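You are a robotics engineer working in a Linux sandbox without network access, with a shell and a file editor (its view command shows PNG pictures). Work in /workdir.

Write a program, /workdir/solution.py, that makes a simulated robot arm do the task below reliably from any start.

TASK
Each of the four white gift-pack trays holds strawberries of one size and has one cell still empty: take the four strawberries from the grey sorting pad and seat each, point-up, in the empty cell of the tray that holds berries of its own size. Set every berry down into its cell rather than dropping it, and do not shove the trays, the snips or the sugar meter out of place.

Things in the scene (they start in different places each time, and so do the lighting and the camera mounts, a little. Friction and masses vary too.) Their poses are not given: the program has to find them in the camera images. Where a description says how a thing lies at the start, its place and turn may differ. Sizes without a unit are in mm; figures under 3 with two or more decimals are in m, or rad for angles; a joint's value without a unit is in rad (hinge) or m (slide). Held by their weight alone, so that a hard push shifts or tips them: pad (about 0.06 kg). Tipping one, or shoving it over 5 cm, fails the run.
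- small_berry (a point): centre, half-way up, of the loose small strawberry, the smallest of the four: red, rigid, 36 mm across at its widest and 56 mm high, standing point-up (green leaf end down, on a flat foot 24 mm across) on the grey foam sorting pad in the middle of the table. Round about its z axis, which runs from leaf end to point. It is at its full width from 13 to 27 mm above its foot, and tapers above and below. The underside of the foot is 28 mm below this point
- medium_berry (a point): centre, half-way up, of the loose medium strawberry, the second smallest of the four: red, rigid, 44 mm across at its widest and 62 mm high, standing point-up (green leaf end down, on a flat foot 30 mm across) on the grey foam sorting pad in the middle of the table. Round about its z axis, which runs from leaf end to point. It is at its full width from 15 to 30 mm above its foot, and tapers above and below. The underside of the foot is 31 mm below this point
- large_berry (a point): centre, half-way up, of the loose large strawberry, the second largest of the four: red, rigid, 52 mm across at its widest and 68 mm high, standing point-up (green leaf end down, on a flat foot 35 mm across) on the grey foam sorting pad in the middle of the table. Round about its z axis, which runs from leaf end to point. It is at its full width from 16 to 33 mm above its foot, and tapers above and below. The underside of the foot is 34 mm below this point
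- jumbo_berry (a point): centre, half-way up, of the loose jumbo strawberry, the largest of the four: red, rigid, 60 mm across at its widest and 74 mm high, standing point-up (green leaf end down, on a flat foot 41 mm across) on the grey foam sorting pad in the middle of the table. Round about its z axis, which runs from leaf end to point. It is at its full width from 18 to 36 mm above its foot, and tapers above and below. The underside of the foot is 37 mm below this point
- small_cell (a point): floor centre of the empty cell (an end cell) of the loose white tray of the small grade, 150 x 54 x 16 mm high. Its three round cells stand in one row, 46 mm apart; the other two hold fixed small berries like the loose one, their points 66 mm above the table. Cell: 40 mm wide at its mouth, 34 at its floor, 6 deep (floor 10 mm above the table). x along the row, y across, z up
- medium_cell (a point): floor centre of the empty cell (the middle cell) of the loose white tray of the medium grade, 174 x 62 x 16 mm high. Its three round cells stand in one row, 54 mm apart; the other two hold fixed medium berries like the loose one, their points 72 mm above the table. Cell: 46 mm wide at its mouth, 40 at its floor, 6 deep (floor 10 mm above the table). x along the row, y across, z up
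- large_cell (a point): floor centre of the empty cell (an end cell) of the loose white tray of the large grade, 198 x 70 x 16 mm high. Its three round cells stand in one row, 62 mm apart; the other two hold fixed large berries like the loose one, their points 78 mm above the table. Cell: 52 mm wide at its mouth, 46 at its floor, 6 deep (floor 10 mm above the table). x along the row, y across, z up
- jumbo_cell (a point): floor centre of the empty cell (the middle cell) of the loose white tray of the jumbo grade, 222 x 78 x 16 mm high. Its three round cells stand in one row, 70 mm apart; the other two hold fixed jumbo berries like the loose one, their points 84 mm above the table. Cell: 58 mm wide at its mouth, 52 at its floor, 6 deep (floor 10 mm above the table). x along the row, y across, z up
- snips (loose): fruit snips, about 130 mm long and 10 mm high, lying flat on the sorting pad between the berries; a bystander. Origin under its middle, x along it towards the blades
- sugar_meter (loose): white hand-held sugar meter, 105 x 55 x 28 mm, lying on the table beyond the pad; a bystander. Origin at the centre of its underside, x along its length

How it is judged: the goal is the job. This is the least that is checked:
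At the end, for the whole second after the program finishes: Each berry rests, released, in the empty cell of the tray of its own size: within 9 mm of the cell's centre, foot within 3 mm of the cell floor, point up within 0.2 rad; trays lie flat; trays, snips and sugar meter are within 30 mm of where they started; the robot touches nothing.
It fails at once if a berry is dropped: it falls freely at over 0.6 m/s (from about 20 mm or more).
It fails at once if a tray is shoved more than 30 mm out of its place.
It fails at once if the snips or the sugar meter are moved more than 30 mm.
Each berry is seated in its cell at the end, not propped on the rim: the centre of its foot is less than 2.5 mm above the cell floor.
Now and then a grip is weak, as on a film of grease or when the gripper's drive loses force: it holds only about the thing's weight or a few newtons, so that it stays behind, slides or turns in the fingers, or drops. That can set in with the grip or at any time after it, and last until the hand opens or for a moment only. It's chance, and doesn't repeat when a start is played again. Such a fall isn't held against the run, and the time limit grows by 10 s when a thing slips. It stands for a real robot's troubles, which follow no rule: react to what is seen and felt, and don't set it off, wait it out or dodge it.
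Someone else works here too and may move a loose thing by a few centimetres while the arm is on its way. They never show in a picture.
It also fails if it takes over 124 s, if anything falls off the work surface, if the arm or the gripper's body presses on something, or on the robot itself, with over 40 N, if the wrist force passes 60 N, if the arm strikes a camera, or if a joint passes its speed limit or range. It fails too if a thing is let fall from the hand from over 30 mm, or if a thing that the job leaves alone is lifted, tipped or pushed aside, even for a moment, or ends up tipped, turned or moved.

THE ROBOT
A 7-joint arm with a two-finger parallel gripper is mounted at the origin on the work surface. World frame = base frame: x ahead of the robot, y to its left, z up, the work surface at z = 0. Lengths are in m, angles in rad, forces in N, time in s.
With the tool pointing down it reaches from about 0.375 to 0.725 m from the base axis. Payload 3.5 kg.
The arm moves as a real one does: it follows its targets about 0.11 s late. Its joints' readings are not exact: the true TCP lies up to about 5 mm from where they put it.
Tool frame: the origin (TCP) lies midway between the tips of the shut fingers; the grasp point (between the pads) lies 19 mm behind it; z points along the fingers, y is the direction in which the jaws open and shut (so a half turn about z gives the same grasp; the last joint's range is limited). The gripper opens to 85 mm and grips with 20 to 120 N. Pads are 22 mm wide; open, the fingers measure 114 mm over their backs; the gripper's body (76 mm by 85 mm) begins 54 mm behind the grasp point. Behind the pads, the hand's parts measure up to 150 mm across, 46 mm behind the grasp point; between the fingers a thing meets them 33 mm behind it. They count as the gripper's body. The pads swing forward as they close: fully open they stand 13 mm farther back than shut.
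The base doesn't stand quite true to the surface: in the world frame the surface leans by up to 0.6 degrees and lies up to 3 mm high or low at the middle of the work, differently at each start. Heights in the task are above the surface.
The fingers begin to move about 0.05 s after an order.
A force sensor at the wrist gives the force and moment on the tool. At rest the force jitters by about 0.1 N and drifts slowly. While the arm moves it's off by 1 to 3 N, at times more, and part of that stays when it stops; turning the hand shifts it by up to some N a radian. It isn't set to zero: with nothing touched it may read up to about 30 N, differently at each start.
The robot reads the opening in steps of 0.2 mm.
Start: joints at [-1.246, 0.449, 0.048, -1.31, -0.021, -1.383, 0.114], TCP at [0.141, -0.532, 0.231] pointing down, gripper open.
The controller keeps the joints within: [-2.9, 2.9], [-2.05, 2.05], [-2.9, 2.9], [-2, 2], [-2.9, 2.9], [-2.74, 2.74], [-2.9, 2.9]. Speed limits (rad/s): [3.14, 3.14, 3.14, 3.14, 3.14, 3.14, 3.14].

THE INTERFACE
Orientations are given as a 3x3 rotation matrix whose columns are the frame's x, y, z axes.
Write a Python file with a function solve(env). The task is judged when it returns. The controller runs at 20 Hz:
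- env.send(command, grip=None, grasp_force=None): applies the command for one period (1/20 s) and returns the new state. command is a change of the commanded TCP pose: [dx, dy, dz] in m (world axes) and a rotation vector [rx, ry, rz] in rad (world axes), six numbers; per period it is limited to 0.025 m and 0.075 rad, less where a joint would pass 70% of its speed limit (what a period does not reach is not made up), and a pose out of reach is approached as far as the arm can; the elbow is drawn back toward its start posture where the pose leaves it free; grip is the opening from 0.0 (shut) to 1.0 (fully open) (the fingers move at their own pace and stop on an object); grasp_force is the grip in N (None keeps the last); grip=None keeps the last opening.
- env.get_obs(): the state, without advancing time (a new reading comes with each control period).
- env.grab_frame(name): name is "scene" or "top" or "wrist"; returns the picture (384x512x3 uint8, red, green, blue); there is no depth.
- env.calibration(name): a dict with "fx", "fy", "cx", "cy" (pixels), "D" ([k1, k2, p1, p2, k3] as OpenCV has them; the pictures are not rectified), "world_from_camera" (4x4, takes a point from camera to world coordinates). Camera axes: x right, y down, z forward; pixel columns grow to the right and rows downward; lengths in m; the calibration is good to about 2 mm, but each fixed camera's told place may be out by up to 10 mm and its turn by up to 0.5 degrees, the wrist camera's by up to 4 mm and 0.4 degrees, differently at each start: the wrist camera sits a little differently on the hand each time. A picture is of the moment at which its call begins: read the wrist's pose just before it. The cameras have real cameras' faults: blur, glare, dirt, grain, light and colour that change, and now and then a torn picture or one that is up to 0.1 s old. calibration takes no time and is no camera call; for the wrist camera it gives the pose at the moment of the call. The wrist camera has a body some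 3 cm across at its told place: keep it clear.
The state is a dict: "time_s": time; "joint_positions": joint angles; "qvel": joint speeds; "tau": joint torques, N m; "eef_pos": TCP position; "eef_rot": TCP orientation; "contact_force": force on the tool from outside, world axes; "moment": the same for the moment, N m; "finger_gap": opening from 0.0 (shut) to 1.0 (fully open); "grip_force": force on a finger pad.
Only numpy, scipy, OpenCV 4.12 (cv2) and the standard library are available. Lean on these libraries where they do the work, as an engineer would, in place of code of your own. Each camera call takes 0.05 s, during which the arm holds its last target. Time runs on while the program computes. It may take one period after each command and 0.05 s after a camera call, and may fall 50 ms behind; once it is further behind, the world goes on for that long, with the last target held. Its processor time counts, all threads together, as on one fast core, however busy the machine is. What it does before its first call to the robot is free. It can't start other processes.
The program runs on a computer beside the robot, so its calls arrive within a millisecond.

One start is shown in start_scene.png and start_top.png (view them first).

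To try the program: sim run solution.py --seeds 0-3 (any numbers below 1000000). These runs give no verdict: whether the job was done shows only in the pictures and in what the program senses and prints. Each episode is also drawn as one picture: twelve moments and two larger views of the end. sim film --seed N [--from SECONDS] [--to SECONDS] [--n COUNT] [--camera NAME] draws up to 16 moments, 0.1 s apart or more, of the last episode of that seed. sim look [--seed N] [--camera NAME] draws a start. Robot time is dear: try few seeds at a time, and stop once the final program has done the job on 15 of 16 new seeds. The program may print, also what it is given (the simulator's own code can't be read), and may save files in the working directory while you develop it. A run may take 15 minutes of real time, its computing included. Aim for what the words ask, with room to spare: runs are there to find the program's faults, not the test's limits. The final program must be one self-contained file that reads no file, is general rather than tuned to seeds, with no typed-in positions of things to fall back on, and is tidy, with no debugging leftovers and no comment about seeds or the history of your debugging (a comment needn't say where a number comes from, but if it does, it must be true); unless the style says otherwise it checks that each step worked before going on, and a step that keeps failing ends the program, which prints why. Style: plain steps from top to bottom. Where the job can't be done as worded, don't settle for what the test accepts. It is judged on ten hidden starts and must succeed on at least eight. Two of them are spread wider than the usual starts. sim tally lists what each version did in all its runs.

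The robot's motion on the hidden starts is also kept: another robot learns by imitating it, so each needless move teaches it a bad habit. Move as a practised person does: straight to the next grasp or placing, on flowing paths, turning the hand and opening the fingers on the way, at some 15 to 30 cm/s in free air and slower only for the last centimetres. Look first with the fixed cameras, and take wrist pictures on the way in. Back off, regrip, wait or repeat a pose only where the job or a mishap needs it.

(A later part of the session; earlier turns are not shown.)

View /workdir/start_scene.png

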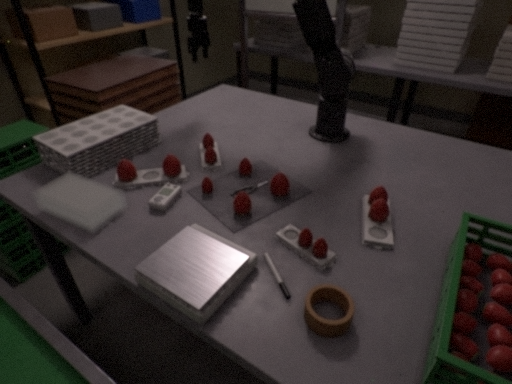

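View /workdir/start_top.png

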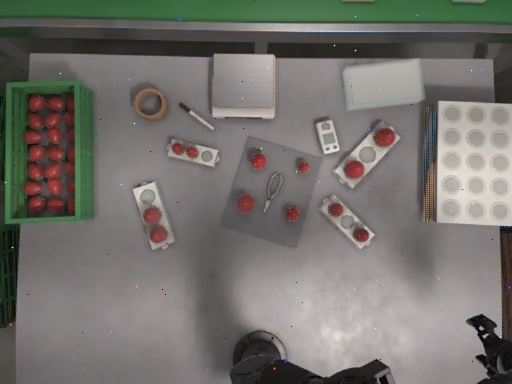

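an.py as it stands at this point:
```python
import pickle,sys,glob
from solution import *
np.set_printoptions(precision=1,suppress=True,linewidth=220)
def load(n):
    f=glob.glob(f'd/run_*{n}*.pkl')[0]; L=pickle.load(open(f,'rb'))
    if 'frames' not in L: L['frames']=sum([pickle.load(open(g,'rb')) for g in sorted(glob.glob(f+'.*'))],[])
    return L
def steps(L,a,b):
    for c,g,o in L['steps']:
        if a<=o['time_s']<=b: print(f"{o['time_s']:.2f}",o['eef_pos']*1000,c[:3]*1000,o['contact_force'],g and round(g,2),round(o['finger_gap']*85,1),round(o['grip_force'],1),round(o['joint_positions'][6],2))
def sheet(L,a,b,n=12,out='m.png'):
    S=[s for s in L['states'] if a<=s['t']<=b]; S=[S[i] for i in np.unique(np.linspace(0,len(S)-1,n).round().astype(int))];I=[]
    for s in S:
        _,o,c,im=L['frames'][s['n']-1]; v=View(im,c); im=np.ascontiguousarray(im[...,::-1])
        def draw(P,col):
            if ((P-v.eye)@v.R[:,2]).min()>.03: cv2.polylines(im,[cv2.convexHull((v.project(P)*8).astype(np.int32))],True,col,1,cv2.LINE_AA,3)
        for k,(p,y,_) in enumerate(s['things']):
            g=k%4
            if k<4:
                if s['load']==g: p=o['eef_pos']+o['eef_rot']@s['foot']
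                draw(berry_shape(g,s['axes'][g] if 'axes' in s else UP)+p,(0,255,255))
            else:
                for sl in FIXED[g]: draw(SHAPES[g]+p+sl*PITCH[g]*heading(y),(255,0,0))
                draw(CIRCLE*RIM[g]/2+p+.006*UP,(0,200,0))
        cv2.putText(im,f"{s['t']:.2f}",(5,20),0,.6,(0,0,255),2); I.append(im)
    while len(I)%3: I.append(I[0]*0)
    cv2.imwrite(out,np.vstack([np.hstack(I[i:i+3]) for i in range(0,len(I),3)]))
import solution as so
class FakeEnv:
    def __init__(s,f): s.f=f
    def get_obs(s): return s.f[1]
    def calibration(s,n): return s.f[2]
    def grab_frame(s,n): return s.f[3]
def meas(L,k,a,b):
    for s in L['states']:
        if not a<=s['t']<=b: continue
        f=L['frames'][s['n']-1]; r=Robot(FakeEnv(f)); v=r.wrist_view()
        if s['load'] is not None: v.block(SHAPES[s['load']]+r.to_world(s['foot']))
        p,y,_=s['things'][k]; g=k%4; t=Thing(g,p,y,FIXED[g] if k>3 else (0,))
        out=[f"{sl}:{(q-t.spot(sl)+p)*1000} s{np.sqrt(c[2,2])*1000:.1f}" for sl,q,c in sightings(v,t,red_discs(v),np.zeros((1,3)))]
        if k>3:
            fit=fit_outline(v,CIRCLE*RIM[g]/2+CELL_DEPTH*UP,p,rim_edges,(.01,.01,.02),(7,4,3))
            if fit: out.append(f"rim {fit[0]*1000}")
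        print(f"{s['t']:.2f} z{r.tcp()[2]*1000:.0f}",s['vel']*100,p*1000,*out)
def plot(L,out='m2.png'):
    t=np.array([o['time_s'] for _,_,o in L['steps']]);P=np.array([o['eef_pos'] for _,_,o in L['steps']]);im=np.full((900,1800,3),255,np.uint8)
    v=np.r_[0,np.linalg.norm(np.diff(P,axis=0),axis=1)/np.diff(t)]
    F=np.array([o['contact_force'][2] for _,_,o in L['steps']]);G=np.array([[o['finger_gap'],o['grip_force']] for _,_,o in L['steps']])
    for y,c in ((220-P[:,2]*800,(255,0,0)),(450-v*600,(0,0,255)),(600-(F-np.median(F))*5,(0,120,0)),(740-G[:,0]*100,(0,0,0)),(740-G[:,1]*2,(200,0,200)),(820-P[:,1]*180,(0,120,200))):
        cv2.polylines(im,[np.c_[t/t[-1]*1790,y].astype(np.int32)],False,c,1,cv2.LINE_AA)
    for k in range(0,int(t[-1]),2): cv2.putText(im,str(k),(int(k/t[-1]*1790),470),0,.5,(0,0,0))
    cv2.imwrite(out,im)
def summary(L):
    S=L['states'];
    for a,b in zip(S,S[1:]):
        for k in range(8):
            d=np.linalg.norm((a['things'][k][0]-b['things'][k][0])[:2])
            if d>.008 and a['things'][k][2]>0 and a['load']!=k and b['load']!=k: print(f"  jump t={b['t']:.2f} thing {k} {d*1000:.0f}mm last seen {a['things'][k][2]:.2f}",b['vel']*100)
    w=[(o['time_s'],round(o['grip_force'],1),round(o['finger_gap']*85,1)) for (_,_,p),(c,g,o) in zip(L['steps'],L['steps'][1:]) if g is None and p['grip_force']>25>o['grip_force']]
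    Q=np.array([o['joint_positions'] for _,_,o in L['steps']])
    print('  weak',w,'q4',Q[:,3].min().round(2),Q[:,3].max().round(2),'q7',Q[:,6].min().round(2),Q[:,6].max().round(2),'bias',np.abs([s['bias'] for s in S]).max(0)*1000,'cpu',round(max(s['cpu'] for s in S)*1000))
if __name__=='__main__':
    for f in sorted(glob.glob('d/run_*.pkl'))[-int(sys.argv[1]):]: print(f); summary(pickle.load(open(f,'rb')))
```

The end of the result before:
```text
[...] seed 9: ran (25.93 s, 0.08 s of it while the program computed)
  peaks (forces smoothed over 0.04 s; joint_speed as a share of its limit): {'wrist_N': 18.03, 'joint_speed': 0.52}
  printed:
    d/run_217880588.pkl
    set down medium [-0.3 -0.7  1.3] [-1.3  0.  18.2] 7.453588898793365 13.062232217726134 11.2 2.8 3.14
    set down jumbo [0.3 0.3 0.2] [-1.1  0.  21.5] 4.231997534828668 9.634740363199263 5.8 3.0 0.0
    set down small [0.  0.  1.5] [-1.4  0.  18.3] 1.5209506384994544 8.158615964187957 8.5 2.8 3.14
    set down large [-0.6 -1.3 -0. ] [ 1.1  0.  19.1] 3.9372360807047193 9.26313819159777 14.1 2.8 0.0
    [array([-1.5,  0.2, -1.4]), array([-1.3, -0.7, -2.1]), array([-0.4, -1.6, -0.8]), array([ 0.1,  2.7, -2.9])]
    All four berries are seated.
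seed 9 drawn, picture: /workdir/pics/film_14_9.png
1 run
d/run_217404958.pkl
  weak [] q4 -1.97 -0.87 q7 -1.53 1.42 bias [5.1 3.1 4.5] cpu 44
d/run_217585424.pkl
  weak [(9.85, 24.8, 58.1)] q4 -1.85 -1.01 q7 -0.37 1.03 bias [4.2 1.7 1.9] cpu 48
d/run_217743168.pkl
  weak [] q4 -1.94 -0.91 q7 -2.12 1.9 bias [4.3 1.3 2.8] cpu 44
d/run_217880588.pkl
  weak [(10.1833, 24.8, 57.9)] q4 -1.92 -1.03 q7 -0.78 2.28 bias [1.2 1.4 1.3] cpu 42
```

```bash
cd /workdir; sed -i "s/p\['grip_force'\]>25>o/p['grip_force']>12>o/" an.py; python3 -c "
from an import *
L=load('217404958');summary(L);steps(L,21.3,25.6);steps(L,27,28.3);sheet(L,26,29,9);plot(L)
L=load('217743168');meas(L,0,9,14);meas(L,4,9,14)"
```

View /workdir/m.png

View /workdir/m2.png

View /workdir/pics/film_13_7.png

```text
  weak [(21.95, 9.3, 34.5)] q4 -1.97 -0.87 q7 -1.53 1.42 bias [5.1 3.1 4.5] cpu 44
21.35 [602.4 216.9  39.2] [ 0.1  0.1 -7.4] [-2.2 -1.4  1. ] 0.73 62.1 0.0 -0.77
21.40 [602.8 216.8  34.5] [ 0.  -0.2 -4.2] [-1.5 -1.4  2.6] 0.73 62.1 0.0 -0.77
21.45 [603.3 216.5  29.3] [-0.  -0.3 -0. ] [-0.9 -0.8  1.3] 0.0 62.1 0.0 -0.77
21.50 [603.  215.8  25.6] [0. 0. 0.] [-2.  -1.3  0.7] 0.0 56.1 0.0 -0.77
21.55 [603.  215.4  24.2] [0. 0. 0.] [-1.  -1.6  2. ] 0.0 48.8 0.0 -0.77
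21.60 [602.8 215.2  23.7] [0. 0. 0.] [-1.3 -1.6  1.8] 0.0 41.5 0.0 -0.78
21.65 [602.4 215.1  23.4] [0. 0. 0.] [-2.2 -0.9 12.4] 0.0 34.0 18.9 -0.78
21.70 [602.4 215.1  23.6] [0. 0. 0.] [-1.6 -1.6  6.9] 0.0 33.8 23.8 -0.78
21.75 [602.4 215.1  23.6] [0.  0.  3.1] [-1.6 -1.8  4.9] None 33.8 23.6 -0.78
21.80 [602.4 215.3  23.9] [0.  0.  8.4] [-0.9 -1.1  0.9] None 33.8 23.9 -0.78
21.90 [600.9 214.7  29.7] [ 0.  -0.  12.3] [-1.9 -1.4  1.2] None 33.8 20.7 -0.79
21.95 [600.9 214.7  35.2] [ 0.3  0.1 15.1] [-2.2 -1.3 -1.1] None 34.5 9.3 -0.79
22.00 [601.  214.6  45.5] [0.3 0.1 0. ] [-0.6 -1.7  1.5] None 34.7 5.5 -0.79
22.05 [602.4 214.7  55.6] [0. 0. 0.] [-1.2 -2.   4.5] None 34.7 5.5 -0.79
22.10 [604.2 215.7  59.9] [0. 0. 0.] [-1.3 -1.9  3.1] None 34.7 5.5 -0.8
22.15 [604.  215.8  60.9] [0. 0. 0.] [-1.7 -1.9  1.6] None 34.5 6.3 -0.8
22.20 [603.5 215.7  61. ] [0. 0. 0.] [-1.8 -2.   1.6] None 34.5 7.3 -0.8
22.25 [603.4 215.6  61.3] [ 0.   0.  -0.9] [-1.6 -1.8  1.8] None 34.5 7.5 -0.8
22.30 [603.4 215.5  61.6] [ 0.   0.  -0.9] [-1.4 -1.6  2. ] None 34.5 7.6 -0.8
22.35 [603.3 215.4  61.6] [ 0.   0.  -0.9] [-1.4 -1.7  2. ] None 34.5 7.6 -0.8
22.40 [603.3 215.3  61.7] [ 0.   0.  -0.9] [-1.5 -1.9  2.1] None 34.5 7.6 -0.8
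22.45 [603.6 215.4  61.3] [ 0.   0.  -0.9] [-1.2 -1.7  2.1] None 34.5 7.6 -0.81
22.50 [603.7 215.5  60.4] [ 0.   0.  -0.9] [-1.  -1.7  2.2] None 34.5 7.6 -0.81
22.55 [603.7 215.5  59.4] [ 0.   0.  -0.9] [-0.7 -2.1  2. ] None 34.5 7.6 -0.81
22.60 [603.7 215.5  58.2] [ 0.   0.  -0.9] [-1.  -2.3  1.8] None 34.5 7.6 -0.81
22.65 [603.8 215.5  57.1] [ 0.   0.  -0.9] [-1.6 -2.   1.4] None 34.5 7.6 -0.81
22.70 [603.8 215.5  56. ] [ 0.   0.  -0.9] [-1.7 -1.8  1.6] None 34.5 7.6 -0.81
22.75 [603.8 215.6  55. ] [ 0.   0.  -0.9] [-1.8 -1.5  1.3] None 34.5 7.6 -0.81
22.80 [603.8 215.6  54. ] [ 0.   0.  -0.9] [-1.6 -1.1  1.9] None 34.5 7.6 -0.81
22.85 [603.9 215.6  53. ] [ 0.   0.  -0.9] [-1.7 -1.4  2.1] None 34.5 7.6 -0.81
22.90 [603.9 215.6  52.1] [ 0.   0.  -0.9] [-1.3 -1.4  2. ] None 34.5 7.6 -0.81
22.95 [604.  215.6  51.2] [ 0.   0.  -0.9] [-1.2 -1.4  2.2] None 34.5 7.6 -0.82
23.00 [604.1 215.7  50.3] [ 0.   0.  -0.9] [-1.5 -1.3  2. ] None 34.5 7.6 -0.82
23.05 [604.2 215.7  49.4] [ 0.   0.  -0.9] [-1.7 -1.   1.6] None 34.5 7.6 -0.82
23.10 [604.2 215.7  48.6] [ 0.   0.  -0.9] [-1.7 -1.6  2. ] None 34.5 7.6 -0.82
23.15 [604.3 215.8  47.7] [ 0.   0.  -0.9] [-1.5 -1.5  1.6] None 34.5 7.6 -0.82
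23.20 [604.4 215.8  46.8] [ 0.   0.  -0.9] [-1.3 -1.4  1.8] None 34.5 7.6 -0.82
23.25 [604.3 215.7  45.9] [ 0.   0.  -0.9] [-1.8 -1.5  1.4] None 34.5 7.6 -0.82
23.30 [604.1 215.7  44.8] [ 0.   0.  -0.9] [-1.9 -1.3  1.2] None 34.5 7.6 -0.82
23.35 [604.  215.7  43.8] [ 0.   0.  -0.9] [-1.9 -1.3  1.4] None 34.5 7.6 -0.82
23.40 [603.9 215.6  42.9] [ 0.   0.  -0.9] [-1.6 -1.4  1.4] None 34.5 7.6 -0.82
23.45 [603.8 215.6  41.9] [ 0.   0.  -0.9] [-1.5 -1.6  1.7] None 34.5 7.6 -0.82
23.50 [603.8 215.6  41. ] [ 0.   0.  -0.9] [-1.3 -1.5  1.7] None 34.5 7.6 -0.82
23.55 [603.7 215.5  40. ] [ 0.   0.  -0.9] [-1.7 -1.5  1.8] None 34.5 7.6 -0.83
23.60 [603.7 215.5  39.1] [ 0.   0.  -0.9] [-1.5 -1.8  1.9] None 34.5 7.6 -0.83
23.65 [603.7 215.5  38.2] [ 0.   0.  -0.9] [-1.7 -1.7  2.3] None 34.5 7.6 -0.83
23.70 [603.6 215.5  37.3] [ 0.   0.  -0.9] [-1.5 -2.   2.1] None 34.5 7.6 -0.83
23.75 [603.6 215.5  36.4] [ 0.   0.  -0.9] [-1.8 -1.8  2.3] None 34.5 7.6 -0.83
23.80 [603.6 215.5  35.5] [ 0.   0.  -0.9] [-1.9 -1.7  2. ] None 34.5 7.6 -0.83
23.85 [603.6 215.5  34.6] [ 0.   0.  -0.9] [-1.8 -1.9  1.6] None 34.5 7.6 -0.83
23.90 [603.6 215.5  33.6] [ 0.   0.  -0.9] [-1.7 -1.3  1.4] None 34.5 7.6 -0.83
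23.95 [603.6 215.5  32.7] [ 0.   0.  -0.9] [-1.7 -1.3  1.9] None 34.5 7.6 -0.83
24.00 [603.6 215.5  31.8] [ 0.   0.  -0.9] [-1.7 -1.   1.9] None 34.5 7.6 -0.83
24.05 [603.6 215.5  30.9] [ 0.   0.  -0.9] [-1.7 -1.5  1.4] None 34.5 7.6 -0.83
24.10 [603.6 215.5  30. ] [ 0.   0.  -0.9] [-1.5 -1.8  1.7] None 34.5 7.6 -0.83
24.15 [603.6 215.5  29.1] [ 0.   0.  -0.9] [-1.2 -1.7  2.1] None 34.5 7.6 -0.83
24.20 [603.6 215.5  28.2] [ 0.   0.  -0.9] [-1.3 -2.   2. ] None 34.5 7.6 -0.83
24.25 [603.6 215.5  27.3] [ 0.   0.  -0.9] [-1.8 -1.6  1.6] None 34.5 7.6 -0.83
24.30 [603.6 215.5  26.4] [ 0.   0.  -0.9] [-1.8 -1.6  1.8] None 34.5 7.6 -0.83
24.35 [603.6 215.5  25.5] [ 0.   0.  -0.9] [-1.8 -1.3  2. ] None 34.5 7.6 -0.83
24.40 [603.6 215.5  24.6] [ 0.   0.  -0.9] [-1.9 -1.5  2.4] None 34.5 7.6 -0.84
24.45 [603.5 215.5  23.8] [ 0.   0.  -0.9] [-1.8 -1.3  2.7] None 34.5 7.8 -0.84
24.50 [603.5 215.4  23. ] [0.  0.  1.6] [-1.5 -1.4  2.4] 0.73 34.5 8.0 -0.84
24.55 [603.3 215.4  22.6] [0. 0. 0.] [-1.8 -1.6  1.8] 0.73 40.4 0.0 -0.84
24.60 [603.3 215.4  22.7] [0. 0. 0.] [-1.4 -1.7  2.1] 0.73 47.7 0.0 -0.84
24.65 [603.2 215.3  22.7] [0. 0. 0.] [-1.5 -1.6  2.2] 0.73 55.0 0.0 -0.84
24.70 [603.  215.3  22.7] [0. 0. 0.] [-1.6 -1.5  1.9] 0.73 61.4 0.0 -0.84
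24.75 [603.  215.3  22.7] [0. 0. 0.] [-1.5 -1.5  1.8] None 61.9 0.0 -0.84
24.85 [602.8 215.2  22.8] [0.8 0.7 0. ] [-1.6 -1.7  1.8] 0.73 62.1 0.0 -0.84
24.90 [603.  215.3  23. ] [0.1 0.1 0.2] [-1.5 -1.7  2. ] 0.73 62.1 0.0 -0.84
25.00 [604.1 216.1  23.4] [0.1 0.1 0.2] [-1.3 -1.5  2.2] 0.73 62.1 0.0 -0.84
25.05 [604.3 216.3  23.5] [-0.1  0.   0.1] [-1.4 -1.5  2.2] 0.73 62.1 0.0 -0.84
25.10 [604.4 216.4  23.7] [-0.1 -0.1  0.1] [-1.5 -1.6  2. ] 0.0 62.1 0.0 -0.84
25.15 [604.4 216.4  23.8] [0. 0. 0.] [-1.5 -1.6  2. ] 0.0 56.1 0.0 -0.84
25.20 [604.3 216.3  23.9] [0. 0. 0.] [-1.4 -1.5  2.1] 0.0 48.8 0.0 -0.84
25.25 [604.3 216.4  24. ] [0. 0. 0.] [-1.3 -1.5  2.2] 0.0 41.5 0.0 -0.84
25.30 [604.3 216.3  24.1] [0. 0. 0.] [-1.9 -0.7  8.1] 0.0 34.0 16.3 -0.84
25.35 [604.3 216.3  24.2] [0. 0. 0.] [-1.7 -1.5  4.5] 0.0 33.6 24.1 -0.84
25.40 [604.3 216.3  24.3] [0.  0.  3.1] [-1.5 -1.6  2.8] None 33.6 24.0 -0.84
25.45 [604.1 216.3  24.5] [-0.1 -0.   8.3] [-1.4 -1.3  1.7] None 33.6 23.9 -0.84
25.55 [602.5 215.6  30.5] [-0.1 -0.  12.3] [-2.  -2.   2.3] None 33.6 23.9 -0.85
25.60 [602.5 215.6  36. ] [ 0.2  0.1 15.1] [-1.3 -2.1 -0.5] None 33.6 23.9 -0.85
27.00 [523.  452.3 104.3] [ -1.1   3.6 -12.8] [-1.1  0.1 -0.6] None 33.6 24.0 -1.46
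27.05 [521.9 457.6  98.4] [ -0.    0.2 -12.9] [-2.9 -0.9  2.9] None 33.6 24.0 -1.47
27.15 [520.2 461.3  79.6] [ -0.    0.3 -12.5] [-2.  -1.4  1.2] None 33.6 24.0 -1.48
27.20 [520.6 461.1  72.7] [  0.1   0.1 -11.1] [-1.8 -1.7  4. ] None 33.6 24.0 -1.48
27.30 [521.9 459.5  55.2] [ 0.   0.4 -9.1] [-2.5 -2.7  1.6] None 33.6 24.0 -1.49
27.35 [522.1 458.   49.6] [-0.1  0.1 -6.1] [-1.5 -2.7  2.9] None 33.6 24.0 -1.49
27.45 [523.  458.1  37.5] [-0.4  0.3 -2.5] [-2.4 -1.3  1.4] None 33.6 24.0 -1.49
27.50 [523.2 458.2  34.9] [-0.5  0.3 -0.1] [-1.  -1.4  1.6] None 33.6 24.0 -1.49
27.55 [522.9 458.2  33.4] [-0.4  0.2 -0.9] [-0.7 -2.1  1.4] None 33.6 24.0 -1.5
27.60 [522.1 459.   32.5] [ 0.   0.  -0.9] [-1.2 -2.   1. ] None 33.6 24.0 -1.5
27.65 [521.3 459.7  31.7] [ 0.   0.  -0.9] [-1.  -2.   9.4] None 33.6 24.7 -1.5
27.70 [521.2 459.7  31.6] [0.  0.  0.6] [-0.7 -2.5 13.3] 0.6 33.6 24.9 -1.5
27.75 [520.  460.5  30.5] [0. 0. 0.] [-1.1 -1.3  1.8] 0.6 39.6 0.0 -1.5
27.80 [518.8 461.   29.7] [0. 0. 0.] [-1.4 -1.5  2.7] 0.6 46.8 0.0 -1.5
27.85 [517.8 461.5  29.1] [0.  0.  3.2] [-1.2 -2.   1.7] None 50.8 0.0 -1.5
27.90 [517.3 461.9  29.6] [ 0.6 -0.4  9. ] [-0.8 -2.2  1.8] None 51.0 0.0 -1.51
28.00 [516.5 463.2  36.1] [ 0.7 -0.5 12.5] [-2.3 -0.8  2. ] None 51.0 0.0 -1.51
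28.05 [516.9 462.3  41.8] [ 0.9 -0.8 14.7] [-1.8 -1.7 -0.1] None 51.0 0.0 -1.51
28.15 [519.3 461.   62.4] [ 0.8 -0.6 15.3] [-2.  -2.3  2.9] None 51.0 0.0 -1.52
28.20 [519.9 460.8  70.6] [ 0.3 -0.3 14.4] [-2.2 -1.9  0. ] None 51.0 0.0 -1.52
28.30 [521.2 459.4  92.5] [ 0.2 -0.3 11.8] [-1.9 -2.2  3.5] None 51.0 0.0 -1.53
9.15 z23 [-0.4 -0.8  0.4] [611.6  78.6   5.7]
9.30 z34 [ 0.5 -0.4 10.9] [611.6  78.6   5.7]
9.45 z63 [-0.2 -0.3 16.9] [611.6  78.6   5.7]
9.60 z95 [ 0.3 -0.8 16.8] [611.6  78.6   5.7]
9.75 z121 [-1.7 -6.1 11.5] [611.6  78.6   5.7]
9.90 z132 [  0.  -12.3   3.6] [611.6  78.6   5.7]
11.45 z134 [ -3.2 -26.4   0.3] [611.6  78.6   5.7]
11.60 z134 [ -9.6 -22.3   0.9] [611.6  78.6   5.7]
11.75 z134 [ -7.9 -18.5   0.3] [611.6  78.6   5.7]
11.90 z131 [ -4.8 -12.2  -3.1] [611.6  78.6   5.7]
12.05 z115 [ -1.8  -7.5 -10.1] [611.6  78.6   5.7]
12.20 z92 [  0.6  -2.7 -13.6] [611.6  78.6   5.7]
12.35 z65 [ -1.3  -0.7 -13.5] [611.6  78.6   5.7]
13.30 z23 [-0.1  0.4  0.4] [ 541.1 -451.4    4.9] 0:[ 540.6 -454.1   -0.1] s1.4
13.45 z35 [ 0.3 -0.4 11.8] [ 540.8 -452.1    4. ] 0:[ 540.6 -454.    -0.7] s1.6
13.60 z64 [ 1.  -0.2 16.9] [ 540.8 -452.2    3.6] 0:[ 540.7 -453.2   -0.8] s2.2
13.75 z95 [-0.6  4.2 15.7] [ 540.8 -451.8    3.4] 0:[ 541.2 -452.8   -0.7] s2.9
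13.90 z117 [ 3.4 14.6  6.7] [ 541.2 -451.9    3.1] 0:[ 541.5 -454.    -1.2] s3.5
9.15 z23 [-0.4 -0.8  0.4] [ 550.8 -446.6   11.7]
9.30 z34 [ 0.5 -0.4 10.9] [ 550.8 -446.6   11.7]
9.45 z63 [-0.2 -0.3 16.9] [ 550.8 -446.6   11.7]
9.60 z95 [ 0.3 -0.8 16.8] [ 550.8 -446.6   11.7]
9.75 z121 [-1.7 -6.1 11.5] [ 550.8 -446.6   11.7]
9.90 z132 [  0.  -12.3   3.6] [ 550.8 -446.6   11.7]
11.45 z134 [ -3.2 -26.4   0.3] [ 547.2 -450.6   11.5] 2:[ 546.8 -455.5    1.9] s4.1
11.60 z134 [ -9.6 -22.3   0.9] [ 543.  -448.1   11.3] 1:[ 541.7 -453.9    0.3] s5.5 2:[ 543.2 -449.5    7.3] s3.6
11.75 z134 [ -7.9 -18.5   0.3] [ 543.  -448.4   11. ] 1:[ 542.9 -451.3    1.8] s3.8 2:[ 543.1 -449.6    7.3] s3.5 rim [ 543.3 -448.6   11.4]
11.90 z131 [ -4.8 -12.2  -3.1] [ 542.9 -448.6   10.7] 1:[ 542.9 -451.1    0.2] s3.7 2:[ 542.9 -449.4    8.8] s3.2 rim [ 543.2 -449.3    8. ]
12.05 z115 [ -1.8  -7.5 -10.1] [ 542.2 -451.4    9.9] 1:[ 542.  -455.4   -5. ] s3.5 2:[ 542.  -454.4   -0.3] s3.1 rim [ 542.4 -454.3    3.4]
12.20 z92 [  0.6  -2.7 -13.6] [ 542.6 -449.4    9.8] 1:[ 542.9 -450.3   -0.7] s2.8 2:[ 543.8 -449.     3.5] s2.4 rim [ 542.9 -449.7    7. ]
12.35 z65 [ -1.3  -0.7 -13.5] [ 542.7 -448.9    9.6] 1:[ 542.8 -450.1    0.4] s2.2 2:[ 543.7 -448.7    4. ] s1.8 rim [ 542.6 -449.8    5.8]
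13.30 z23 [-0.1  0.4  0.4] [ 542.6 -448.5    9.4] 1:[ 542.8 -450.1    2.1] s1.3 2:[ 544.  -448.2    4.4] s1.1
13.45 z35 [ 0.3 -0.4 11.8] [ 542.7 -448.4    9.2] 1:[ 542.9 -450.1    1.5] s1.6 2:[ 543.9 -448.4    4.4] s1.3
13.60 z64 [ 1.  -0.2 16.9] [ 542.7 -448.5    9. ] 1:[ 542.9 -449.9    1.1] s2.2 2:[ 543.9 -448.6    3.5] s1.8
13.75 z95 [-0.6  4.2 15.7] [ 542.7 -448.6    8.9] 1:[ 543.  -450.4    1.1] s2.9 2:[ 543.9 -449.1    3.4] s2.5
13.90 z117 [ 3.4 14.6  6.7] [ 542.8 -448.7    8.8] 1:[ 543.2 -451.8   -0. ] s3.6 2:[ 543.4 -449.6    7.4] s2.9
```

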